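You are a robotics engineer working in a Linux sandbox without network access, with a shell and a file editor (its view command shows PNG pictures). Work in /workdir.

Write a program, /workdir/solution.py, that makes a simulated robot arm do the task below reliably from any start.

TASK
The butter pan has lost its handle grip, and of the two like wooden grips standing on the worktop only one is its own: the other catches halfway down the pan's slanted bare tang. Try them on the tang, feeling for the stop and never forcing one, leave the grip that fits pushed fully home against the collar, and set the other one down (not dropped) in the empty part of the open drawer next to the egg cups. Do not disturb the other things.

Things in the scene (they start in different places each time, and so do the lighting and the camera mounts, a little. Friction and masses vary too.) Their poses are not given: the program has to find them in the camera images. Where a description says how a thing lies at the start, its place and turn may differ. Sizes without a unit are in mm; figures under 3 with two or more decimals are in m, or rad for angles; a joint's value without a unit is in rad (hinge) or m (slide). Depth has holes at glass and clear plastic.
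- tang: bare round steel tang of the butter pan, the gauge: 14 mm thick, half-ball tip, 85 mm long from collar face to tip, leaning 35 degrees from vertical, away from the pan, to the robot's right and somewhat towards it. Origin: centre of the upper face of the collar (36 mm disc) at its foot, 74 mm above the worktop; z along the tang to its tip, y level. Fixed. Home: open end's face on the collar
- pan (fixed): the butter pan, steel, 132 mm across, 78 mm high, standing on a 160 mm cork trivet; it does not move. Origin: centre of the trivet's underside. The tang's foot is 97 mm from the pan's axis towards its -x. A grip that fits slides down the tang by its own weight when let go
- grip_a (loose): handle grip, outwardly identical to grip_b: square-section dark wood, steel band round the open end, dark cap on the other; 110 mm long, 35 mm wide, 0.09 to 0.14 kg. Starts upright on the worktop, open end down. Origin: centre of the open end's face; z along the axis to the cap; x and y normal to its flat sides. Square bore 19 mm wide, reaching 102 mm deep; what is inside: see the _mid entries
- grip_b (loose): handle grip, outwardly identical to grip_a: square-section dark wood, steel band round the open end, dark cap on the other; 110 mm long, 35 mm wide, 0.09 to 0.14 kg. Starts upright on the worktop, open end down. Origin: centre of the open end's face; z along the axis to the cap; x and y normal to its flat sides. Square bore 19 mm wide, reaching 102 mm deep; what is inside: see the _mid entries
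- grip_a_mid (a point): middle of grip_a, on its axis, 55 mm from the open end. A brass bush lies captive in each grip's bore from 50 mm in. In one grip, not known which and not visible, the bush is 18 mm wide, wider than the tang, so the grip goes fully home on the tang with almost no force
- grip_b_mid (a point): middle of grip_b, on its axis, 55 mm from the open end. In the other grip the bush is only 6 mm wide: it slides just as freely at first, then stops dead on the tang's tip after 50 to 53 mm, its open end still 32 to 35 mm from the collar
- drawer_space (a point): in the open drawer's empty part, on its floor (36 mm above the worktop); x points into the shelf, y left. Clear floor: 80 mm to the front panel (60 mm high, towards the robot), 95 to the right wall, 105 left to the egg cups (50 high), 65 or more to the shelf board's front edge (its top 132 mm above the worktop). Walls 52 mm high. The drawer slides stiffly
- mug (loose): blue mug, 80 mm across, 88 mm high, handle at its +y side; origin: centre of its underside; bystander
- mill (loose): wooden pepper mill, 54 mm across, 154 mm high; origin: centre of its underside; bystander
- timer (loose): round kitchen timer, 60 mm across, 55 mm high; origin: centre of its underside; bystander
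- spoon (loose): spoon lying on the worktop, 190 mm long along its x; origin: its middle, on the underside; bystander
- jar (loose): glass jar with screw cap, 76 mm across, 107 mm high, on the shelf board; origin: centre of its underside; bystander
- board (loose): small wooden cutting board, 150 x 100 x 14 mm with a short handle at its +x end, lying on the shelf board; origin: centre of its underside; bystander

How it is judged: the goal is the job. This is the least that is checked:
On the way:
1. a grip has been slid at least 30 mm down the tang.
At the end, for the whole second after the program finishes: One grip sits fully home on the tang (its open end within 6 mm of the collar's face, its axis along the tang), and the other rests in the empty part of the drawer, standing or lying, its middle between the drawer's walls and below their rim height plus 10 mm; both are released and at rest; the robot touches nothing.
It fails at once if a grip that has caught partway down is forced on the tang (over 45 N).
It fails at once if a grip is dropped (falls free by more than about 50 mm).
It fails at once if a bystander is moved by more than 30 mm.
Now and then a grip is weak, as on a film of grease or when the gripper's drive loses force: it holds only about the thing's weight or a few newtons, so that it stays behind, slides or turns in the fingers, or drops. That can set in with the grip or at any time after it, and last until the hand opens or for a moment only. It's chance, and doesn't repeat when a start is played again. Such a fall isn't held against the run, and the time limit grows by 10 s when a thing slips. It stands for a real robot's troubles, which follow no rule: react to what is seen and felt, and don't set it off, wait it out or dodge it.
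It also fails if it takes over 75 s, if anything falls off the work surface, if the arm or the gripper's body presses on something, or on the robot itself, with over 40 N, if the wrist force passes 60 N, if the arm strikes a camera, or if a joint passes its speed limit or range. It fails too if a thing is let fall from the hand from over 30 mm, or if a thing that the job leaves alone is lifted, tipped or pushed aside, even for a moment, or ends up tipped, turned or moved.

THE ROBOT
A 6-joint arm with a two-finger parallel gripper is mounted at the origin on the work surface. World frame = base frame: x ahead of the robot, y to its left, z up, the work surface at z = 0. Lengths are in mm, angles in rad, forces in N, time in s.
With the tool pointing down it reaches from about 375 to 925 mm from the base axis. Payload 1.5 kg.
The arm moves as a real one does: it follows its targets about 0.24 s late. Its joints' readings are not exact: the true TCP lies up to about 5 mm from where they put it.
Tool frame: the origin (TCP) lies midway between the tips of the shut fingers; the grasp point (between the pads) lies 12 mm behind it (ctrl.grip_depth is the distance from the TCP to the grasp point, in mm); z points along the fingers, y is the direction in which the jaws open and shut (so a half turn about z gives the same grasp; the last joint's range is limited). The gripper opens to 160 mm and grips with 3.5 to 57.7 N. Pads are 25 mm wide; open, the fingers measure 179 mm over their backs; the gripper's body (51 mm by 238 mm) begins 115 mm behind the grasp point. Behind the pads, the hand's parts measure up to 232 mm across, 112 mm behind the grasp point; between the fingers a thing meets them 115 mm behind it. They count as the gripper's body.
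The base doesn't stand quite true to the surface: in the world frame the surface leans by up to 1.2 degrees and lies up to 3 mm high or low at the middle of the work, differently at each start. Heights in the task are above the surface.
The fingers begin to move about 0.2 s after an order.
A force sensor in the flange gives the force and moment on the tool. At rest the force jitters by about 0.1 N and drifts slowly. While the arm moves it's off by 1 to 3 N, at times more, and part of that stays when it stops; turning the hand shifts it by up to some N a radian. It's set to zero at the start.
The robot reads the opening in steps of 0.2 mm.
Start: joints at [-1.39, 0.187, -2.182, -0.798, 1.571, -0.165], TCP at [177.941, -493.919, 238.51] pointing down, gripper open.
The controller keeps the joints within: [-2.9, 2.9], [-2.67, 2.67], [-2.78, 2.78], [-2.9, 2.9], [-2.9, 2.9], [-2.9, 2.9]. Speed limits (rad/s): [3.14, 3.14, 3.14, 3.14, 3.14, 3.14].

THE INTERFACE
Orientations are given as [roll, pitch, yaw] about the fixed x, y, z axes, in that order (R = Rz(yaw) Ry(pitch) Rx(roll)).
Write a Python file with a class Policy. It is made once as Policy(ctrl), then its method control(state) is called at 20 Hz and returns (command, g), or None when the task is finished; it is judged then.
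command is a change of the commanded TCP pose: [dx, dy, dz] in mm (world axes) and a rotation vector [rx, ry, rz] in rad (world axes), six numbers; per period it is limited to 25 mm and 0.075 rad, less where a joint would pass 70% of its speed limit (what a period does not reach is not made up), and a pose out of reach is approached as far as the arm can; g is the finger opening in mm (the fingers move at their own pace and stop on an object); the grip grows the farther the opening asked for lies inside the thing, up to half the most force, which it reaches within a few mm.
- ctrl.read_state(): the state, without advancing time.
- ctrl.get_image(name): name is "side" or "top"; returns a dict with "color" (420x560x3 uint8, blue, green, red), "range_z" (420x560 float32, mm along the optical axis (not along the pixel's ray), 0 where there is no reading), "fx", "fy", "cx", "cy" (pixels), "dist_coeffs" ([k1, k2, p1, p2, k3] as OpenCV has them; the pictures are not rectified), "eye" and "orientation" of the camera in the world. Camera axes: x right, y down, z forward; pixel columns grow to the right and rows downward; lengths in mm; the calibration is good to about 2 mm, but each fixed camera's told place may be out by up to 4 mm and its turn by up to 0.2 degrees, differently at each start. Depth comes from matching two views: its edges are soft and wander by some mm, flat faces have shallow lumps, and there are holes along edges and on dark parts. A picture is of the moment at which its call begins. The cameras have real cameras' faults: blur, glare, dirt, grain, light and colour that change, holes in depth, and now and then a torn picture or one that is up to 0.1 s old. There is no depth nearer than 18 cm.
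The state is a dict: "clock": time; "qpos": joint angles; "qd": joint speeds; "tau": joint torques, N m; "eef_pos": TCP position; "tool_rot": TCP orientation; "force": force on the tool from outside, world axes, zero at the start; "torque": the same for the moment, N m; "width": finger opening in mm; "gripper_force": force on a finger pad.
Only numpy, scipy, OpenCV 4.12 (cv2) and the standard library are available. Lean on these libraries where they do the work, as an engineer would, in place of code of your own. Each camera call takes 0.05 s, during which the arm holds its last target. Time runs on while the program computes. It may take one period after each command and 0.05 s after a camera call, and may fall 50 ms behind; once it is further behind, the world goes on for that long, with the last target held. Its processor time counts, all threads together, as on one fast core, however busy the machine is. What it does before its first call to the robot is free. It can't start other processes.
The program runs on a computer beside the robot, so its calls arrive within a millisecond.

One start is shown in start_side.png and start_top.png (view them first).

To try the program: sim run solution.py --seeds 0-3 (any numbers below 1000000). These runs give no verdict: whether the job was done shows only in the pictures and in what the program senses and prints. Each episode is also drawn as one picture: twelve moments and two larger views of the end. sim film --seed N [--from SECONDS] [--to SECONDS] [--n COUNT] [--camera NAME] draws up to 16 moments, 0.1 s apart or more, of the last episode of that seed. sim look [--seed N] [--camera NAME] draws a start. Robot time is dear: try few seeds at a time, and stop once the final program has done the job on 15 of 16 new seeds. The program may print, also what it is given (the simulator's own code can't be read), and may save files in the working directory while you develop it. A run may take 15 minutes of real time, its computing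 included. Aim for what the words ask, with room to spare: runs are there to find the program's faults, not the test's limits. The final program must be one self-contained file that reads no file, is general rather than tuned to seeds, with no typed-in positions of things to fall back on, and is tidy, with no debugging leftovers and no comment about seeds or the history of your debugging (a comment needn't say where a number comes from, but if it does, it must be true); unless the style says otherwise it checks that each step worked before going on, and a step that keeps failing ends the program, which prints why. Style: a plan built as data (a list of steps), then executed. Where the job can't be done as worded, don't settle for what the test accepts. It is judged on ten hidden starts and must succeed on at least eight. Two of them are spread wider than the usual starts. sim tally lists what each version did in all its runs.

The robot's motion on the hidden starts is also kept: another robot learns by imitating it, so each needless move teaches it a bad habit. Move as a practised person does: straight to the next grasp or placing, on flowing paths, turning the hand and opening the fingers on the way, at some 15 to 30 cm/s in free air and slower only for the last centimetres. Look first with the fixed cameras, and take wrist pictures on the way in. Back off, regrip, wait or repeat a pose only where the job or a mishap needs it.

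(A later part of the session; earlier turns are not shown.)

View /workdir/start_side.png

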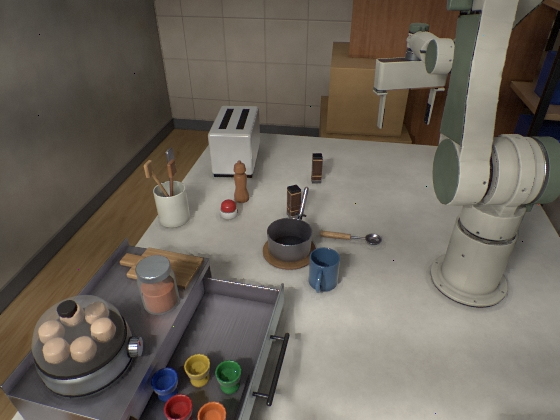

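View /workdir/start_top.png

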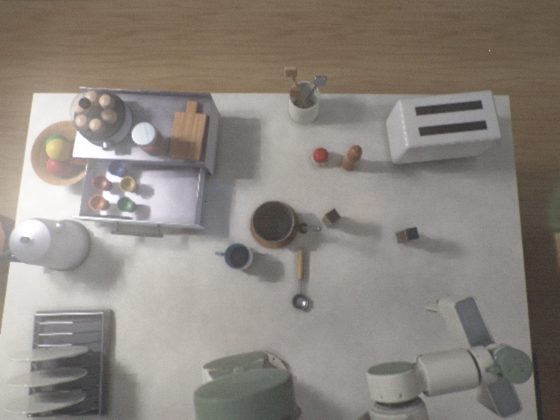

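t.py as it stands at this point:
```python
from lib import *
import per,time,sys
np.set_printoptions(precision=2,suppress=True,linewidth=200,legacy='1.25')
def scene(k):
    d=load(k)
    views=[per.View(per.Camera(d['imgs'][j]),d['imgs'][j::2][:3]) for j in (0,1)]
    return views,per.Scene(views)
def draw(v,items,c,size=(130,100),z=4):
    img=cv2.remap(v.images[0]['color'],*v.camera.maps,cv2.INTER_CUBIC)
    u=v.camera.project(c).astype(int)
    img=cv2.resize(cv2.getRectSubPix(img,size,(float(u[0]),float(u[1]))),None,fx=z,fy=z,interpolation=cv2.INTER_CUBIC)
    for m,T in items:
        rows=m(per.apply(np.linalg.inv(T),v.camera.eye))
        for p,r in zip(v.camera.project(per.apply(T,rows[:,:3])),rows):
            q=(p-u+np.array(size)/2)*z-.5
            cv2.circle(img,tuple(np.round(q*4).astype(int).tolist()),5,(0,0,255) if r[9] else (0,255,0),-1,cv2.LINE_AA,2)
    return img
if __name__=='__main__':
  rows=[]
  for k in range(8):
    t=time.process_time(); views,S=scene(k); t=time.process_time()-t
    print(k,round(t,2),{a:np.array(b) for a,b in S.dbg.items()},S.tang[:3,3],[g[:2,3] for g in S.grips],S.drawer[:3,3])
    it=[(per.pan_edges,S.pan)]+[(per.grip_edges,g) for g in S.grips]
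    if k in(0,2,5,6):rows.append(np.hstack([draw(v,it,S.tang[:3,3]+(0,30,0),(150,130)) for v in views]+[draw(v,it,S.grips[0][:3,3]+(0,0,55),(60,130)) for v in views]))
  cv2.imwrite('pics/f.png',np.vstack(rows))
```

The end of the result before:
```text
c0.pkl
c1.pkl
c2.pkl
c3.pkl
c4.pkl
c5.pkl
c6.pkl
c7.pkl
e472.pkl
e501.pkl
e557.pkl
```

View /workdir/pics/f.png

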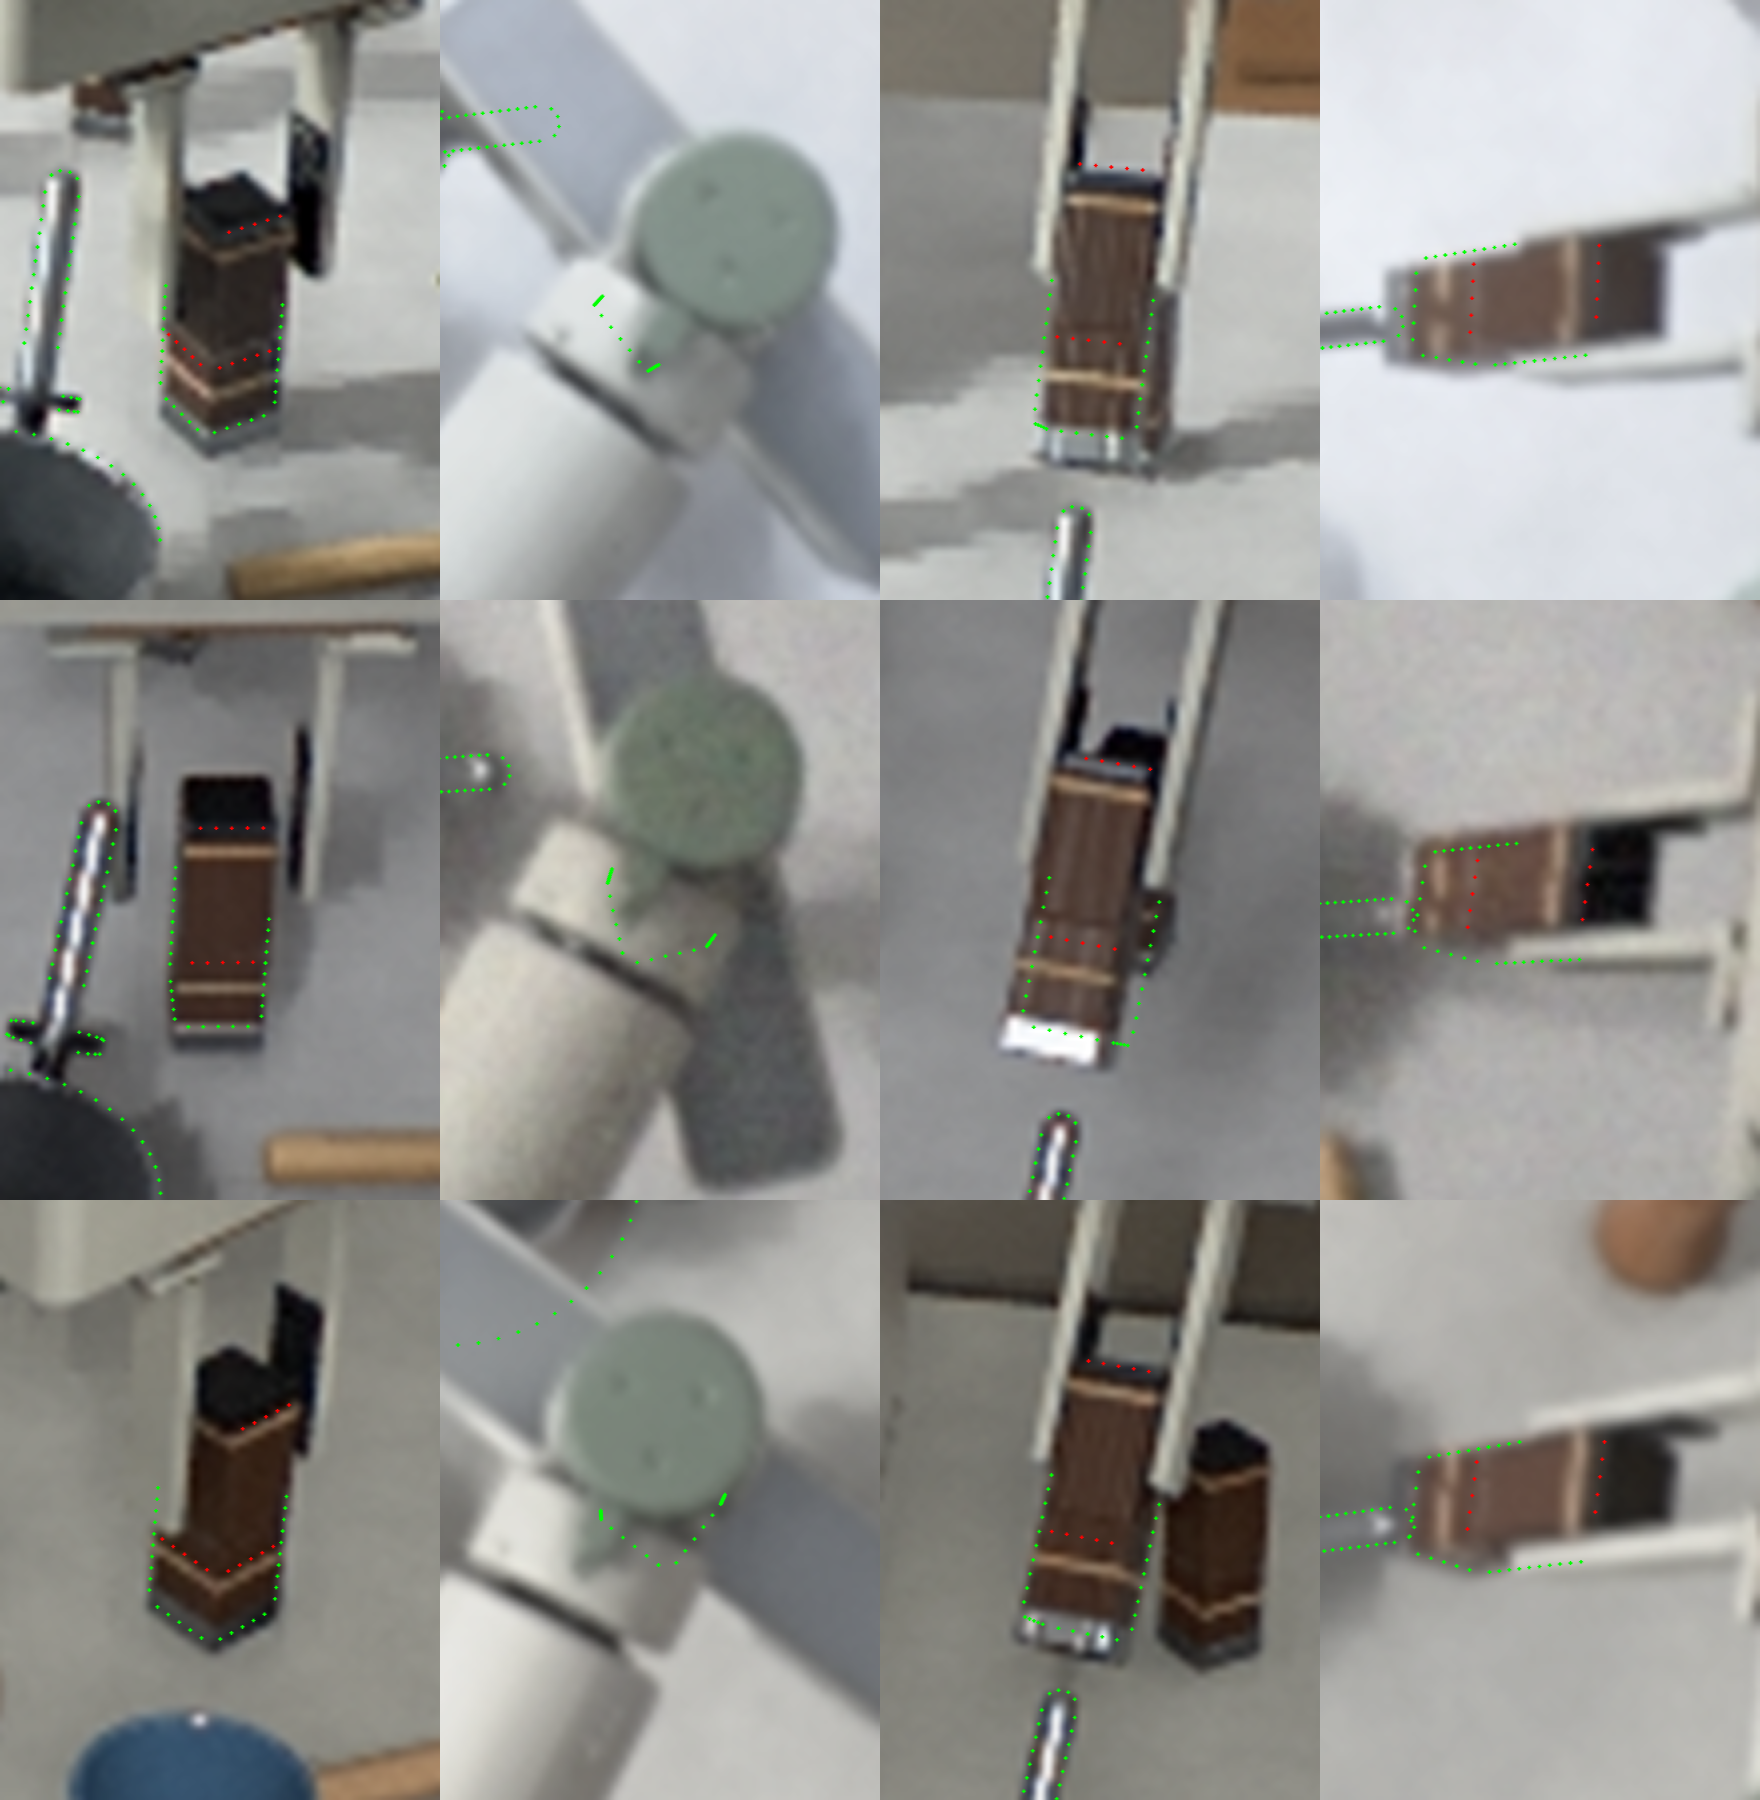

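```bash
cd /workdir; cat > t3.py <<'E'
from t import *
import sys
d=pickle.load(open(sys.argv[1],'rb')); L=d['log']
_,F,H,tang=[p for p in d['pics'] if p[0]=='F'][0]
for i,(st,cmd,tag) in enumerate(L):
    T=per.pose(st['eef_pos']); T[:3,:3]=Rot.from_euler('xyz',st['tool_rot']).as_matrix()
    if i%int(sys.argv[2]) and not (tag in('push',) and np.linalg.norm(st['force'])>4): continue
    if tag in('in','wig','push','out'):
        print(f"{st['clock']:.2f}",tag,(np.linalg.inv(H)@cmd@F)[:3,3],(np.linalg.inv(H)@T@F)[:3,3],H[:3,:3].T@st['force'],H[:3,:3].T@st['torque'],st['width'])
    else: print(f"{st['clock']:.2f}",tag,cmd[:3,3],T[:3,3]-cmd[:3,3],np.degrees(Rot.from_matrix(T[:3,:3]@cmd[:3,:3].T).as_rotvec()),st['force'],st['width'],round(st['gripper_force'],1))
E
python3 t3.py data/e472.pkl 3
```

```bash
cd /workdir; python3 t3.py data/e501.pkl 4
```

```text
0.00  [ 176.7  -487.75  231.09] [0. 0. 0.] [0. 0. 0.] [0. 0. 0.] 160.024 0.0
0.89  [ 176.7  -487.75  231.09] [-0.01  0.12 -0.12] [0.02 0.   0.  ] [ 0.08  0.25 -0.6 ] 160.024 0.0
1.04  [ 176.7  -487.75  231.09] [-0.01  0.11 -0.11] [0.02 0.   0.  ] [-0.25  0.17 -0.3 ] 160.024 0.0
1.19 reach [ 181.25 -482.28  230.  ] [-4.55 -5.36  0.99] [ 0.04 -0.01 -0.35] [-0.35  0.35 -0.43] 160.024 0.0
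1.34 reach [ 200.48 -459.12  225.35] [-21.15 -28.31   7.69] [-0.33 -0.12 -1.7 ] [-0.52 -1.    0.62] 147.49200000000002 0.0
1.49 reach [ 224.25 -430.48  219.6 ] [-31.46 -43.97  13.39] [-0.69 -0.28 -2.55] [-0.63 -0.07  0.35] 118.09 0.0
1.64 reach [ 248.01 -401.85  213.85] [-34.16 -48.1   14.86] [-0.71 -0.34 -2.74] [-0.68  1.44 -0.42] 87.483 0.0
1.79 reach [ 271.77 -373.21  208.1 ] [-34.87 -49.3   15.31] [-0.71 -0.38 -2.78] [-1.    1.19  0.15] 64.106 0.0
1.94 reach [ 295.53 -344.56  202.35] [-35.1  -49.72  15.55] [-0.72 -0.41 -2.79] [ 1.47  1.38 -0.29] 62.178000000000004 0.0
2.09 reach [ 319.28 -315.91  196.6 ] [-35.23 -49.93  15.72] [-0.73 -0.44 -2.79] [ 0.78  0.76 -0.57] 61.937 0.0
2.24 reach [ 343.03 -287.27  190.85] [-35.21 -50.26  16.49] [-0.8  -0.52 -2.78] [ 1.64  1.28 -0.15] 61.937 0.0
2.39 reach [ 366.78 -258.61  185.1 ] [-35.37 -50.42  16.66] [-0.8  -0.55 -2.78] [1.   0.98 0.47] 61.937 0.0
2.54 reach [ 390.3  -230.21  179.13] [-35.26 -50.29  16.94] [-0.79 -0.59 -2.76] [ 0.48  1.49 -0.07] 61.937 0.0
2.69 reach [ 405.89 -211.17  165.25] [-27.32 -41.1   25.04] [-0.82 -0.62 -2.14] [1.03 1.1  0.52] 61.937 0.0
2.84 reach [ 407.76 -208.34  137.66] [ -9.16 -21.19  43.4 ] [-0.99 -0.79 -0.75] [1.74 1.85 1.14] 61.937 0.0
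2.99 reach [ 407.22 -208.34  107.83] [  0.38 -10.26  52.45] [-1.04 -0.77 -0.03] [0.83 1.49 0.29] 61.937 0.0
3.14 reach [ 406.78 -208.35   83.87] [ 2.79 -7.03 48.39] [-0.97 -0.63  0.12] [1.08 1.64 0.06] 61.937 0.0
3.29 reach [ 406.54 -208.36   70.71] [ 2.62 -5.95 34.66] [-0.86 -0.46  0.13] [ 1.46  1.88 -1.1 ] 61.937 0.0
3.44 reach [ 406.45 -208.36   65.35] [ 2.26 -5.57 21.45] [-0.83 -0.42  0.12] [0.9  0.98 0.06] 61.937 0.0
3.59 reach [ 406.44 -208.36   65.03] [ 2.05 -5.47 11.82] [-0.86 -0.44  0.12] [ 1.12  1.57 -1.13] 61.937 0.0
3.74 reach [ 406.44 -208.36   65.03] [ 2.22 -5.66  9.13] [-0.97 -0.56  0.13] [ 1.   1.6 -0.3] 61.937 0.0
3.89 reach [ 406.44 -208.36   65.03] [ 2.17 -5.86  8.52] [-1.02 -0.6   0.11] [ 0.95  1.45 -0.18] 61.937 0.0
4.04 reach [ 406.44 -208.36   65.03] [ 1.76 -6.1   8.04] [-1.   -0.58  0.06] [ 0.53  1.82 -0.11] 61.937 0.0
4.19 reach [ 406.44 -208.36   65.03] [ 1.47 -6.19  7.71] [-0.98 -0.55  0.03] [ 0.64  1.47 -0.19] 61.937 0.0
4.34 reach [ 406.44 -208.36   65.03] [ 1.33 -6.21  7.54] [-0.97 -0.54  0.02] [ 0.81  1.51 -0.5 ] 61.937 0.0
4.59 close [ 406.44 -208.36   65.03] [ 1.26 -6.19  7.44] [-0.97 -0.53  0.02] [ 0.65  1.61 -0.71] 61.937 0.0
4.74 close [ 406.44 -208.36   65.03] [ 1.24 -6.18  7.42] [-0.97 -0.53  0.02] [ 0.99  1.28 -0.39] 49.404999999999994 0.0
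4.89 close [ 406.44 -208.36   65.03] [ 1.21 -6.18  7.41] [-0.97 -0.52  0.03] [ 0.91  1.66 -0.39] 34.94500000000001 28.8
5.04 close [ 406.44 -208.36   65.03] [ 1.21 -6.19  7.41] [-0.97 -0.52  0.02] [0.76 1.34 0.06] 34.94500000000001 28.8
5.19 close [ 406.44 -208.36   65.03] [ 1.2  -6.19  7.41] [-0.97 -0.52  0.02] [0.73 1.21 0.1 ] 34.94500000000001 28.8
5.34 close [ 406.44 -208.36   65.03] [ 1.2  -6.19  7.4 ] [-0.97 -0.52  0.02] [ 0.98  1.31 -0.27] 34.94500000000001 28.8
5.49 carry [ 406.45 -208.36   65.49] [ 1.2  -6.19  6.95] [-0.97 -0.52  0.02] [ 1.18  1.28 -0.45] 34.94500000000001 28.8
5.64 carry [ 406.71 -208.35   80.  ] [ 0.79 -6.12 -7.55] [-0.95 -0.49  0.02] [ 1.44  1.18 -1.26] 34.94500000000001 28.8
5.79 carry [ 407.35 -208.34  115.02] [ -2.12  -4.5  -36.37] [-0.65 -0.09  0.01] [ 0.54  1.31 -3.49] 34.94500000000001 28.8
5.94 carry [ 408.03 -208.33  152.51] [ -1.96  -5.08 -49.16] [-0.68 -0.13  0.01] [ 0.55  1.21 -2.52] 34.94500000000001 28.8
6.09 carry [ 408.71 -208.32  190.01] [ -1.19  -6.16 -52.09] [-0.81 -0.3  -0.03] [ 1.01  1.83 -2.02] 34.94500000000001 28.8
6.24 carry [ 410.58 -208.75  223.31] [ -2.32  -5.93 -48.94] [-1.47 -0.54  0.71] [ 0.73  1.75 -1.06] 34.94500000000001 28.8
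6.39 carry [ 418.18 -211.39  235.7 ] [ -8.22  -2.92 -26.59] [-4.8  -1.55  4.78] [-0.03  2.36 -0.44] 34.94500000000001 28.8
6.54 carry [ 428.2  -215.25  236.64] [-13.05   0.35  -5.22] [-7.86 -2.5   8.56] [ 0.26  2.34 -0.69] 34.94500000000001 28.8
6.69 carry [ 437.56 -219.09  236.75] [-14.83   1.47   2.65] [-8.98 -2.69 10.  ] [-0.01  0.46 -0.46] 34.94500000000001 28.8
6.84 carry [ 446.18 -222.75  236.31] [-14.93   1.64   5.  ] [-9.28 -2.58 10.43] [-0.01  0.67 -3.12] 34.94500000000001 28.8
6.99 carry [ 454.08 -226.08  235.36] [-14.34   1.42   6.02] [-9.37 -2.43 10.58] [ 0.14 -0.35 -2.58] 34.94500000000001 28.8
7.14 carry [ 461.13 -228.63  233.62] [-13.33   0.6    7.07] [-9.25 -2.23 10.47] [-0.48 -0.23 -2.68] 34.94500000000001 28.8
7.29 carry [ 465.14 -225.39  226.07] [-9.96 -5.81 13.17] [-7.05 -1.45  7.71] [-0.82 -2.17 -3.16] 34.94500000000001 28.8
7.44 carry [ 466.   -217.43  214.38] [ -5.37 -14.39  20.08] [-3.56 -0.33  3.23] [-1.92 -1.97 -3.06] 34.94500000000001 28.8
7.59 carry [ 466.16 -215.01  210.9 ] [ -2.1  -11.34  15.33] [-1.72  0.18  1.07] [-1.01 -1.18 -4.14] 34.94500000000001 28.8
7.74 hover [ 466.16 -214.98  210.86] [-0.66 -7.49  9.61] [-1.19  0.32  0.39] [-1.22 -1.25 -3.35] 34.94500000000001 28.8
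7.89 hover [ 466.16 -214.98  210.86] [ 0.83 -6.75  8.44] [-1.15  0.22  0.21] [-1.17 -1.59 -3.73] 34.94500000000001 28.8
8.04 hover [ 466.16 -214.98  210.86] [ 1.17 -6.43  7.93] [-1.12  0.22  0.15] [-1.42 -1.92 -3.41] 34.94500000000001 28.8
8.19 hover [ 466.16 -214.98  210.86] [ 1.22 -6.29  7.63] [-1.09  0.23  0.13] [-1.44 -1.07 -3.51] 34.94500000000001 28.8
8.34 hover [ 466.16 -214.98  210.86] [ 1.24 -6.24  7.51] [-1.08  0.23  0.13] [-0.87 -1.63 -3.38] 34.94500000000001 28.8
8.88 hover [ 466.16 -214.98  210.86] [ 1.24 -6.18  7.42] [-1.07  0.24  0.13] [-1.59 -1.38 -3.28] 34.94500000000001 28.8
9.03 hover [ 466.16 -214.98  210.86] [ 1.24 -6.17  7.42] [-1.07  0.24  0.13] [-1.04 -1.71 -3.41] 34.94500000000001 28.8
9.18 in [-10.61  -3.99 111.51] [ -9.65  -2.77 122.39] [ 3.2  -1.01 -1.82] [ 0.02 -0.87  0.  ] 34.94500000000001
9.33 in [ -7.43  -2.8  105.07] [ -9.17  -2.3  121.78] [ 2.75 -1.32 -1.76] [ 0.01 -0.84  0.01] 34.94500000000001
9.48 in [-3.52 -1.33 97.12] [ -7.08  -1.54 117.54] [ 3.03 -1.11 -2.03] [ 0.02 -0.87  0.02] 34.94500000000001
9.63 in [-0.59 -0.22 90.23] [ -3.7   -0.69 110.24] [ 3.32 -1.36 -2.39] [ 0.03 -0.88  0.01] 34.94500000000001
9.78 in [-0.03 -0.01 87.13] [ -0.5    2.01 104.83] [ 2.41 -1.22 -0.24] [ 0.02 -0.5   0.  ] 34.94500000000001
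9.93 in [-0.03 -0.01 87.13] [-0.42  1.46 97.47] [ 0.56 -0.06 -3.69] [ 0.35 -0.06 -0.01] 34.94500000000001
10.08 in [-0.03 -0.01 87.13] [-0.78  1.46 95.56] [-3.16 -1.8  -2.21] [-0.3   1.11 -0.01] 34.94500000000001
10.23 in [-0.03 -0.01 87.13] [-0.23  1.4  95.62] [-2.74 -2.7  -1.59] [-0.53  1.02 -0.01] 34.94500000000001
10.38 out [-0.03 -0.01 87.31] [-0.22  1.39 95.46] [-2.63 -2.54 -1.86] [-0.5   1.05  0.01] 34.94500000000001
10.53 out [-0.02 -0.01 93.12] [-0.25  1.37 95.41] [-2.84 -2.16 -2.44] [-0.5   1.07  0.01] 34.94500000000001
10.68 out [ -0.01  -0.   105.34] [-0.28  0.92 97.08] [-0.61 -1.45 -3.61] [ 0.02  0.45 -0.01] 34.94500000000001
10.83 out [ -0.    -0.   109.89] [  3.22   1.14 108.91] [ 3.63 -1.88 -2.27] [-0.01 -0.96  0.01] 34.94500000000001
10.98 out [ -0.   0. 110.] [  2.94   1.89 116.91] [ 3.33 -1.13 -2.06] [ 0.05 -0.88  0.01] 34.94500000000001
11.13 out [ -0.   0. 110.] [  2.24   1.12 118.29] [ 3.23 -1.25 -2.71] [ 0.03 -0.89  0.01] 34.94500000000001
11.28 out [ -0.   0. 110.] [  1.91   1.21 118.82] [ 3.74 -0.94 -2.53] [ 0.01 -0.89  0.01] 34.94500000000001
11.43 out [ -0.   0. 110.] [  1.77   1.33 119.08] [ 3.53 -1.46 -2.83] [ 0.02 -0.89  0.01] 34.94500000000001
11.58 out [ -0.   0. 110.] [  1.72   1.41 119.21] [ 3.61 -0.52 -2.61] [ 0.03 -0.88  0.01] 34.94500000000001
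```

```text
0.00  [ 176.87 -487.67  231.1 ] [0. 0. 0.] [0. 0. 0.] [0. 0. 0.] 160.024 0.0
1.10  [ 176.87 -487.67  231.1 ] [-0.02  0.13 -0.13] [0.02 0.   0.  ] [ 0.37  0.02 -0.16] 160.024 0.0
1.30 reach [ 178.42 -485.77  230.76] [-1.56 -1.78  0.22] [0.02 0.   0.04] [ 0.02  0.16 -0.12] 160.024 0.0
1.50 reach [ 200.33 -458.9   225.9 ] [-20.96 -28.43   7.17] [-0.39 -0.    0.36] [-0.44 -1.61 -0.59] 147.49200000000002 0.0
1.70 reach [ 231.6  -420.54  218.96] [-32.68 -46.22  13.27] [-0.82 -0.05  0.73] [-0.46 -0.83 -0.27] 107.968 0.0
1.90 reach [ 262.88 -382.18  212.02] [-34.79 -49.31  14.13] [-0.83 -0.03  0.89] [-0.49 -0.26  0.84] 68.203 0.0
2.10 reach [ 294.15 -343.82  205.09] [-35.17 -50.04  14.5 ] [-0.86 -0.01  0.94] [ 0.12 -0.24 -0.53] 62.178000000000004 0.0
2.30 reach [ 325.43 -305.46  198.15] [-35.35 -50.35  14.71] [-0.9   0.01  0.94] [ 0.38 -0.24 -0.15] 61.937 0.0
2.50 reach [ 356.71 -267.1   191.21] [-35.38 -50.83  15.58] [-1.01 -0.02  0.95] [-0.4  -0.51 -0.33] 61.937 0.0
2.70 reach [ 387.99 -228.73  184.27] [-35.51 -50.95  15.66] [-1.   -0.01  0.95] [-0.52 -0.71  0.03] 61.937 0.0
2.90 reach [ 419.26 -190.37  177.34] [-35.76 -50.93  15.59] [-0.98  0.01  0.95] [-0.68  0.21 -0.42] 61.937 0.0
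3.10 reach [ 447.57 -155.62  167.23] [-33.52 -46.99  18.24] [-0.92  0.09  0.89] [ 0.03  0.14 -0.64] 61.937 0.0
3.30 reach [ 454.72 -146.64  134.59] [-12.37 -22.77  40.91] [-1.03 -0.15  0.55] [0.75 0.01 0.98] 61.937 0.0
3.50 reach [ 454.97 -146.07   95.29] [-0.   -9.62 52.52] [-1.11 -0.25  0.27] [0.32 0.06 0.59] 61.937 0.0
3.70 reach [ 455.14 -145.7    69.74] [ 1.49 -6.67 40.26] [-1.   -0.01  0.11] [-0.15 -0.45 -0.05] 61.937 0.0
3.90 reach [ 455.2  -145.56   60.01] [ 1.32 -5.75 22.14] [-0.94  0.1   0.07] [-0.14 -0.06 -0.23] 61.937 0.0
4.10 reach [ 455.2  -145.55   59.54] [ 1.4  -5.73 10.5 ] [-1.01  0.03  0.05] [ 0.28 -0.61 -0.43] 61.937 0.0
4.30 reach [ 455.2  -145.55   59.54] [ 1.83 -6.    8.69] [-1.12 -0.13  0.05] [ 0.21 -0.48  0.18] 61.937 0.0
4.50 reach [ 455.2  -145.55   59.54] [ 1.61 -5.94  8.05] [-1.12 -0.12  0.05] [0.33 0.54 0.46] 61.937 0.0
4.70 reach [ 455.2  -145.55   59.54] [ 1.33 -6.01  7.64] [-1.11 -0.09  0.02] [ 0.14 -0.12  0.58] 61.937 0.0
5.00 close [ 455.2  -145.55   59.54] [ 1.11 -6.24  7.44] [-1.1  -0.07 -0.01] [0.49 0.28 0.24] 61.937 0.0
5.20 close [ 455.2  -145.55   59.54] [ 1.08 -6.26  7.42] [-1.1  -0.06 -0.01] [ 0.51  0.47 -0.03] 49.404999999999994 0.0
5.40 close [ 455.2  -145.55   59.54] [ 0.97 -6.29  7.36] [-1.1  -0.05 -0.02] [-0.1   0.06 -0.2 ] 34.94500000000001 28.8
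5.60 close [ 455.2  -145.55   59.54] [ 0.96 -6.28  7.36] [-1.1  -0.05 -0.01] [ 0.04  0.2  -0.35] 34.94500000000001 28.9
5.80 close [ 455.2  -145.55   59.54] [ 0.96 -6.28  7.36] [-1.1  -0.05 -0.01] [ 0.01 -0.09 -0.09] 34.94500000000001 28.8
6.00 carry [ 455.18 -145.58   62.01] [ 0.97 -6.24  4.88] [-1.1  -0.05 -0.01] [ 0.1   0.22 -0.4 ] 34.94500000000001 28.9
6.20 carry [ 454.96 -146.09   97.03] [ -0.4   -5.07 -27.73] [-0.94  0.25 -0.03] [ 0.73  0.15 -3.23] 34.94500000000001 28.8
6.40 carry [ 454.64 -146.82  147.02] [ -0.77  -4.51 -48.95] [-0.9   0.34 -0.06] [-0.69 -0.53 -2.48] 34.94500000000001 28.8
6.60 carry [ 454.37 -147.55  196.85] [  0.5   -5.02 -52.02] [-1.05  0.12 -0.02] [-0.73 -1.15 -2.19] 34.94500000000001 28.8
6.80 carry [ 458.16 -148.65  228.86] [ -3.26  -4.33 -35.66] [-4.65 -0.15  2.01] [ 0.99  0.67 -1.56] 34.94500000000001 28.8
7.00 carry [ 467.59 -150.18  231.84] [-9.05 -2.87 -5.13] [-10.77  -0.61   5.53] [ 0.21  0.22 -0.43] 34.94500000000001 28.8
7.20 carry [ 476.32 -151.19  231.39] [-11.31  -3.1    4.06] [-12.58  -0.41   6.63] [-0.38 -0.35 -1.2 ] 34.94500000000001 28.8
7.40 carry [ 483.65 -150.23  228.02] [-10.97  -5.06   8.05] [-12.18  -0.16   6.5 ] [-0.66 -0.51 -1.54] 34.94500000000001 28.8
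7.60 carry [ 486.9  -140.29  213.6 ] [ -6.95 -15.05  19.22] [-6.12  0.26  2.99] [-0.26 -1.66 -1.3 ] 34.94500000000001 28.8
7.80 carry [ 487.59 -135.45  206.84] [ -3.1  -12.3   15.31] [-2.1   0.48  0.72] [-0.49 -0.35 -2.24] 34.94500000000001 28.9
8.00 hover [ 487.59 -135.42  206.8 ] [-0.51 -7.43  8.82] [-1.23  0.41  0.22] [-0.12 -0.99 -2.08] 34.94500000000001 28.8
8.20 hover [ 487.59 -135.42  206.8 ] [ 0.93 -6.63  8.07] [-1.14  0.28  0.13] [-0.28 -0.58 -1.64] 34.94500000000001 28.9
8.40 hover [ 487.59 -135.42  206.8 ] [ 1.06 -6.37  7.64] [-1.08  0.29  0.11] [-0.45 -0.61 -2.02] 34.94500000000001 28.9
8.60 hover [ 487.59 -135.42  206.8 ] [ 1.07 -6.3   7.48] [-1.06  0.29  0.1 ] [-0.47 -0.96 -1.94] 34.94500000000001 28.9
9.29 hover [ 487.59 -135.42  206.8 ] [ 1.08 -6.27  7.42] [-1.05  0.3   0.1 ] [-0.38 -0.98 -2.27] 34.94500000000001 28.8
9.49 in [-3.6   5.41 99.69] [ -2.33   7.96 110.58] [ 2.02 -0.36 -1.17] [-0.01 -0.88  0.03] 34.94500000000001
9.69 in [-0.8   1.2  91.65] [ -2.36   7.49 108.71] [ 1.55  0.18 -0.98] [ 0.02 -0.86  0.02] 34.94500000000001
9.89 in [ 0.   -0.   85.58] [  0.2    3.38 101.69] [ 2.41 -0.43 -1.81] [-0.02 -0.91  0.02] 34.94500000000001
10.09 in [ 0.    0.   80.58] [ 1.75  2.08 96.16] [ 1.88  0.14 -1.11] [ 0.   -0.9   0.02] 34.94500000000001
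10.29 in [-0.    0.   75.58] [ 2.32  1.9  91.41] [ 2.38 -0.21 -1.41] [-0.01 -0.91  0.02] 34.94500000000001
10.49 in [-0.    0.   70.58] [ 1.98  1.84 86.09] [ 2.57 -0.75 -1.2 ] [-0.   -0.91  0.03] 34.94500000000001
10.69 in [-0.    0.   65.58] [ 1.85  1.81 80.95] [ 1.14  0.39 -1.06] [-0.01 -0.91  0.01] 34.94500000000001
10.89 in [ 0.    0.   60.58] [ 1.83  1.8  75.91] [ 1.9  -0.2  -0.66] [-0.01 -0.9   0.01] 34.94500000000001
11.09 in [ 0.    0.   55.58] [ 1.83  1.8  70.91] [ 1.69 -0.31 -1.09] [ 0.   -0.91  0.02] 34.94500000000001
11.29 in [-0.    0.   51.08] [ 1.83  1.8  65.91] [ 1.32 -0.39 -0.87] [-0.01 -0.91  0.01] 34.94500000000001
11.49 in [ 0. -0. 50.] [ 1.8   1.61 61.45] [ 2.21 -0.61 -1.36] [-0.02 -0.9   0.03] 34.94500000000001
11.69 in [ 0. -0. 50.] [ 1.81  1.77 59.9 ] [ 2.18 -0.31 -0.9 ] [ 0.   -0.92  0.01] 34.94500000000001
11.89 in [ 0. -0. 50.] [ 1.82  1.83 59.65] [ 2.13 -0.17 -1.27] [-0.02 -0.9   0.02] 34.94500000000001
12.09 in [ 0. -0. 50.] [ 1.81  1.78 59.52] [ 1.87 -0.01 -0.96] [-0.02 -0.9   0.02] 34.94500000000001
12.29 wig [ 0.3  0.  50. ] [ 1.81  1.75 59.46] [ 2.06 -0.07 -1.55] [-0.01 -0.92  0.01] 34.94500000000001
12.49 wig [ 1.25  0.   50.  ] [ 1.91  1.7  59.28] [ 2.28  0.11 -0.96] [-0.   -0.92  0.03] 34.94500000000001
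12.69 wig [ 2.25  0.   50.  ] [ 2.15  1.52 58.75] [ 1.95 -0.19 -0.8 ] [-0.   -0.9   0.02] 34.94500000000001
12.89 wig [ 3.25 -0.   50.  ] [ 3.18  1.31 58.69] [ 0.6  -0.82 -1.11] [-0.05 -0.72  0.02] 34.94500000000001
13.09 wig [ 4.25  0.   50.  ] [ 3.33  1.86 58.77] [-2.26 -1.26 -1.14] [-0.24  0.23  0.02] 34.94500000000001
13.29 wig [ 4.25  0.   50.  ] [ 3.49  2.21 58.7 ] [-5.94 -1.81 -0.58] [-0.44  1.25  0.04] 34.94500000000001
13.49 wig [ 4.05  0.   50.  ] [ 3.51  2.3  58.67] [-6.11 -1.99 -0.25] [-0.48  1.43  0.04] 34.94500000000001
13.69 wig [ 1.41  0.   50.  ] [ 3.51  2.3  58.67] [-6.1  -2.23 -0.16] [-0.49  1.44  0.03] 34.94500000000001
13.89 wig [ 0.01  0.   50.  ] [ 3.44  2.51 59.39] [-3.26 -0.65 -1.94] [-0.1   0.62  0.03] 34.94500000000001
14.09 wig [ 0. -0. 50.] [ 3.38  2.41 60.22] [-0.34  0.17 -1.47] [ 0.11 -0.2   0.01] 34.94500000000001
14.29 wig [ 0. -0. 50.] [ 3.3   1.67 59.99] [ 1.49 -0.17 -1.69] [ 0.02 -0.7   0.02] 34.94500000000001
14.49 wig [-0.14  0.   50.  ] [ 2.77  1.66 59.76] [ 1.66  0.11 -1.4 ] [-0.01 -0.9   0.01] 34.94500000000001
14.69 wig [-1.  0. 50.] [ 2.    1.66 59.53] [ 1.81  0.06 -1.7 ] [-0.01 -0.91  0.01] 34.94500000000001
14.89 wig [-2. -0. 50.] [ 1.03  1.71 59.47] [ 1.73 -0.48 -1.77] [-0.   -0.91  0.03] 34.94500000000001
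15.09 wig [-3.  0. 50.] [-0.    1.71 59.45] [ 1.67 -1.12 -1.59] [ 0.01 -0.91  0.01] 34.94500000000001
15.29 wig [-4. -0. 50.] [-1.02  1.72 59.44] [ 1.92 -0.6  -1.08] [ 0.   -0.91  0.02] 34.94500000000001
15.49 wig [-5. -0. 50.] [-1.55  1.54 59.53] [ 2.42 -0.21 -1.09] [ 0.04 -1.25  0.02] 34.94500000000001
15.69 wig [-6. -0. 50.] [-1.79  1.27 59.69] [ 5.03  0.17 -1.86] [ 0.15 -1.99  0.01] 34.94500000000001
15.89 wig [-6.25  0.   50.  ] [-2.15  1.01 59.82] [ 7.78 -0.29 -1.57] [ 0.07 -2.8   0.02] 34.94500000000001
16.09 wig [-6.21  0.   50.  ] [-2.81  1.03 59.76] [ 8.   -0.72 -0.74] [-0.05 -2.93  0.02] 34.94500000000001
16.29 wig [-4.21  0.   50.  ] [-2.82  1.03 59.76] [ 8.29 -0.64 -1.05] [-0.01 -2.97  0.02] 34.94500000000001
16.49 wig [-0.73  0.   50.  ] [-2.78  1.18 59.48] [ 7.25 -0.26 -0.14] [-0.02 -2.62  0.01] 34.94500000000001
16.69 wig [-0. -0. 50.] [-2.37  1.61 58.33] [ 2.88 -0.34 -1.12] [-0.04 -1.12  0.02] 34.94500000000001
16.89 wig [-0. -0. 50.] [-0.04  1.92 58.87] [ 2.26 -0.53 -1.02] [-0.   -0.92  0.02] 34.94500000000001
17.09 wig [-0. -0. 50.] [ 1.15  1.82 59.25] [ 1.92 -0.35 -1.35] [ 0.01 -0.91  0.02] 34.94500000000001
17.29 wig [ 0.   0.3 50. ] [ 1.57  1.78 59.38] [ 1.84 -0.46 -1.78] [-0.01 -0.91  0.01] 34.94500000000001
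17.49 wig [-0.    1.25 50.  ] [ 1.8   2.05 59.48] [ 2.11 -0.33 -1.65] [ 0.   -0.9   0.02] 34.94500000000001
17.69 wig [ 0.    2.25 50.  ] [ 2.24  2.87 59.75] [ 1.93 -0.4  -1.37] [-0.   -0.91  0.01] 34.94500000000001
17.89 wig [-0.    3.25 50.  ] [ 2.35  3.81 59.77] [ 1.77 -0.6  -1.88] [-0.01 -0.91  0.02] 34.94500000000001
18.09 wig [ 0.    4.25 50.  ] [ 2.26  4.52 59.46] [ 1.81 -1.04 -1.13] [-0.27 -0.89  0.02] 34.94500000000001
18.29 wig [ 0.    5.25 50.  ] [ 2.47  4.55 58.91] [ 1.34 -3.59 -0.5 ] [-0.99 -0.89  0.03] 34.94500000000001
18.49 wig [ 0.    5.75 50.  ] [ 2.57  4.59 58.4 ] [ 0.81 -7.14  0.4 ] [-1.93 -0.69  0.05] 34.94500000000001
18.69 wig [ 0.    5.75 50.  ] [ 2.59  4.58 58.06] [ 0.57 -7.88  0.66] [-2.19 -0.59  0.06] 34.94500000000001
18.89 wig [-0.    4.55 50.  ] [ 2.59  4.58 58.01] [ 0.15 -8.21  0.7 ] [-2.23 -0.58  0.05] 34.94500000000001
19.09 wig [-0.    1.04 50.  ] [ 2.48  4.53 58.04] [ 2.57 -5.32 -1.25] [-1.42 -1.12  0.06] 34.94500000000001
19.29 wig [-0. -0. 50.] [ 0.88  4.53 59.18] [ 1.74 -1.25 -1.43] [-0.28 -0.92  0.03] 34.94500000000001
19.49 wig [-0. -0. 50.] [ 1.21  3.38 59.92] [ 1.96 -0.44 -1.95] [-0.02 -0.91  0.02] 34.94500000000001
19.69 wig [-0. -0. 50.] [ 1.64  2.44 59.7 ] [ 2.04 -0.47 -1.47] [-0.01 -0.91  0.01] 34.94500000000001
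19.89 wig [-0.  -0.3 50. ] [ 1.79  2.15 59.64] [ 2.09 -0.52 -1.67] [-0.   -0.92  0.01] 34.94500000000001
20.09 wig [-0.   -1.25 50.  ] [ 1.81  1.64 59.55] [ 1.81 -0.46 -1.41] [-0.   -0.91  0.02] 34.94500000000001
20.29 wig [-0.   -2.25 50.  ] [ 1.8   0.68 59.48] [ 2.14 -0.52 -1.37] [ 0.   -0.9   0.02] 34.94500000000001
20.49 wig [-0.   -3.25 50.  ] [ 1.79 -0.35 59.45] [ 1.94 -0.2  -1.82] [-0.   -0.9   0.02] 34.94500000000001
20.69 wig [-0.   -4.25 50.  ] [ 1.42 -0.55 59.8 ] [ 2.21  1.77 -2.22] [ 0.58 -0.96  0.  ] 34.94500000000001
20.89 wig [-0. -5. 50.] [ 1.05 -0.61 60.23] [ 2.38  4.7  -2.36] [ 1.5  -1.02 -0.02] 34.94500000000001
21.09 wig [-0. -5. 50.] [ 0.8  -0.64 60.56] [ 2.05  6.3  -3.25] [ 2.   -1.03 -0.02] 34.94500000000001
21.29 wig [-0.   -4.43 50.  ] [ 0.75 -0.64 60.62] [ 2.27  6.86 -3.15] [ 2.07 -1.04 -0.04] 34.94500000000001
21.49 wig [ 0.  -1.2 50. ] [ 0.76 -0.64 60.62] [ 2.12  6.46 -3.03] [ 1.99 -0.98 -0.03] 34.94500000000001
21.69 wig [ 0. -0. 50.] [ 2.43 -0.56 60.06] [ 1.51  1.59 -0.92] [ 0.57 -0.86  0.01] 34.94500000000001
21.89 wig [ 0. -0. 50.] [ 2.56 -0.39 58.79] [ 1.5   0.07 -1.09] [-0.02 -0.85  0.03] 34.94500000000001
22.09 wig [ 0. -0. 50.] [ 2.08  0.79 59.08] [ 2.54  0.22 -1.08] [-0.   -0.9   0.02] 34.94500000000001
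22.29 push [ 0.   0.  49.1] [ 1.83  1.16 59.13] [ 1.53 -0.18 -1.49] [ 0.   -0.91  0.01] 34.94500000000001
22.49 push [ 0.    0.   46.25] [ 1.96  2.31 59.03] [ 2.16 -0.51 -0.77] [ 0.   -0.9   0.02] 34.94500000000001
22.69 push [ 0.    0.   43.25] [ 1.87  1.86 56.18] [ 2.34 -0.15 -1.4 ] [-0.02 -0.91  0.02] 34.94500000000001
22.89 push [ 0.    0.   40.25] [ 1.83  1.81 53.21] [ 2.11 -0.39 -0.73] [-0.   -0.91  0.01] 34.94500000000001
23.09 push [ 0.    0.   37.25] [ 1.82  1.77 50.21] [ 1.64 -0.29 -1.01] [-0.01 -0.92  0.02] 34.94500000000001
23.29 push [ 0.    0.   34.25] [ 1.82  1.77 47.22] [ 1.5  -0.55 -0.69] [-0.01 -0.9   0.01] 34.94500000000001
23.49 push [ 0.    0.   31.25] [ 1.82  1.77 44.22] [ 2.04 -0.45 -0.52] [-0.01 -0.91  0.02] 34.94500000000001
23.69 push [ 0.    0.   28.25] [ 1.82  1.85 41.29] [ 1.79 -0.58 -0.69] [ 0.   -0.91  0.02] 34.94500000000001
23.84 push [ 0.  0. 26.] [ 2.34  3.16 40.34] [ 1.24 -1.48  6.32] [-0.31 -0.71  0.02] 34.94500000000001
23.89 push [ 0.  0. 26.] [ 2.55  3.84 40.29] [ 0.52 -2.01  9.56] [-0.48 -0.57  0.02] 34.94500000000001
23.94 push [ 0.  0. 26.] [ 2.62  4.53 40.18] [-0.3  -3.49 13.49] [-0.88 -0.22  0.02] 34.94500000000001
23.99 push [ 0.  0. 26.] [ 2.72  4.89 40.06] [-2.77 -6.28 17.78] [-1.77  0.42  0.03] 34.94500000000001
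24.04 push [ 0.  0. 26.] [ 2.8   4.96 39.95] [-4.54 -8.92 22.01] [-2.48  0.91  0.03] 34.94500000000001
24.09 push [ 0.  0. 26.] [ 2.88  5.02 39.88] [-5.55 -9.67 23.93] [-2.78  1.07  0.04] 34.94500000000001
24.14 push [ 0.  0. 26.] [ 2.97  5.07 39.83] [-5.63 -9.64 24.65] [-2.86  1.08  0.04] 34.94500000000001
24.19 push [ 0.  0. 26.] [ 3.04  5.1  39.8 ] [-5.17 -9.5  24.63] [-2.84  1.04  0.04] 34.94500000000001
24.24 push [ 0.  0. 26.] [ 3.06  5.12 39.79] [ -5.82 -10.26  24.94] [-3.02  1.17  0.05] 34.94500000000001
24.29 push [ 0.  0. 26.] [ 3.11  5.14 39.77] [ -5.63 -10.3   24.86] [-2.98  1.11  0.05] 34.94500000000001
24.34 push [ 0.  0. 26.] [ 3.12  5.14 39.77] [ -5.36 -10.14  25.  ] [-2.97  1.13  0.04] 34.94500000000001
24.39 push [ 0.  0. 26.] [ 3.14  5.15 39.76] [ -5.25 -10.13  24.86] [-3.01  1.14  0.05] 34.94500000000001
24.44 push [ 0.  0. 26.] [ 3.14  5.15 39.76] [ -5.52 -10.2   25.19] [-3.03  1.16  0.04] 34.94500000000001
24.49 push [ 0.  0. 26.] [ 3.17  5.17 39.75] [-5.24 -9.72 24.47] [-2.91  1.06  0.05] 34.94500000000001
24.54 push [ 0.  0. 26.] [ 3.17  5.17 39.74] [ -5.59 -10.03  24.76] [-2.92  1.08  0.04] 34.94500000000001
24.59 push [ 0.  0. 26.] [ 3.17  5.17 39.74] [-5.23 -9.86 24.94] [-2.93  1.07  0.05] 34.94500000000001
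24.64 push [ 0.  0. 26.] [ 3.17  5.17 39.74] [ -5.34 -10.11  24.98] [-2.92  1.09  0.04] 34.94500000000001
24.79 out [ 0.    0.   26.18] [ 3.17  5.17 39.74] [-5.25 -9.91 24.94] [-2.92  1.08  0.05] 34.94500000000001
24.99 out [ 0.    0.   36.18] [ 3.1   5.13 39.76] [-3.65 -7.65 21.99] [-2.18  0.57  0.03] 34.94500000000001
25.19 out [-0.  0. 56.] [ 0.29 -0.22 41.8 ] [ 0.91  0.96 -3.56] [ 0.35 -0.74  0.03] 34.94500000000001
25.39 out [ 0. -0. 76.] [ 1.15  1.02 60.67] [ 1.67 -0.46 -1.72] [ 0.01 -0.91  0.02] 34.94500000000001
25.59 out [-0.   -0.   95.96] [ 1.16  0.96 80.1 ] [ 1.84 -0.74 -1.46] [ 0.01 -0.91  0.02] 34.94500000000001
25.79 out [  0.     0.   109.17] [ 1.17  1.05 99.75] [ 2.04 -0.72 -1.39] [-0.   -0.9   0.01] 34.94500000000001
25.99 out [  0.   0. 110.] [  1.44   1.72 114.15] [ 2.15  0.08 -1.17] [ 0.01 -0.91  0.01] 34.94500000000001
26.19 out [  0.   0. 110.] [  1.61   1.17 117.66] [ 2.13 -0.19 -1.23] [-0.01 -0.91  0.02] 34.94500000000001
26.39 out [  0.   0. 110.] [  1.71   1.42 118.75] [ 2.35 -0.47 -1.56] [-0.   -0.9   0.03] 34.94500000000001
26.59 out [  0.   0. 110.] [  1.76   1.58 119.17] [ 2.24 -0.43 -1.47] [-0.   -0.91  0.03] 34.94500000000001
```

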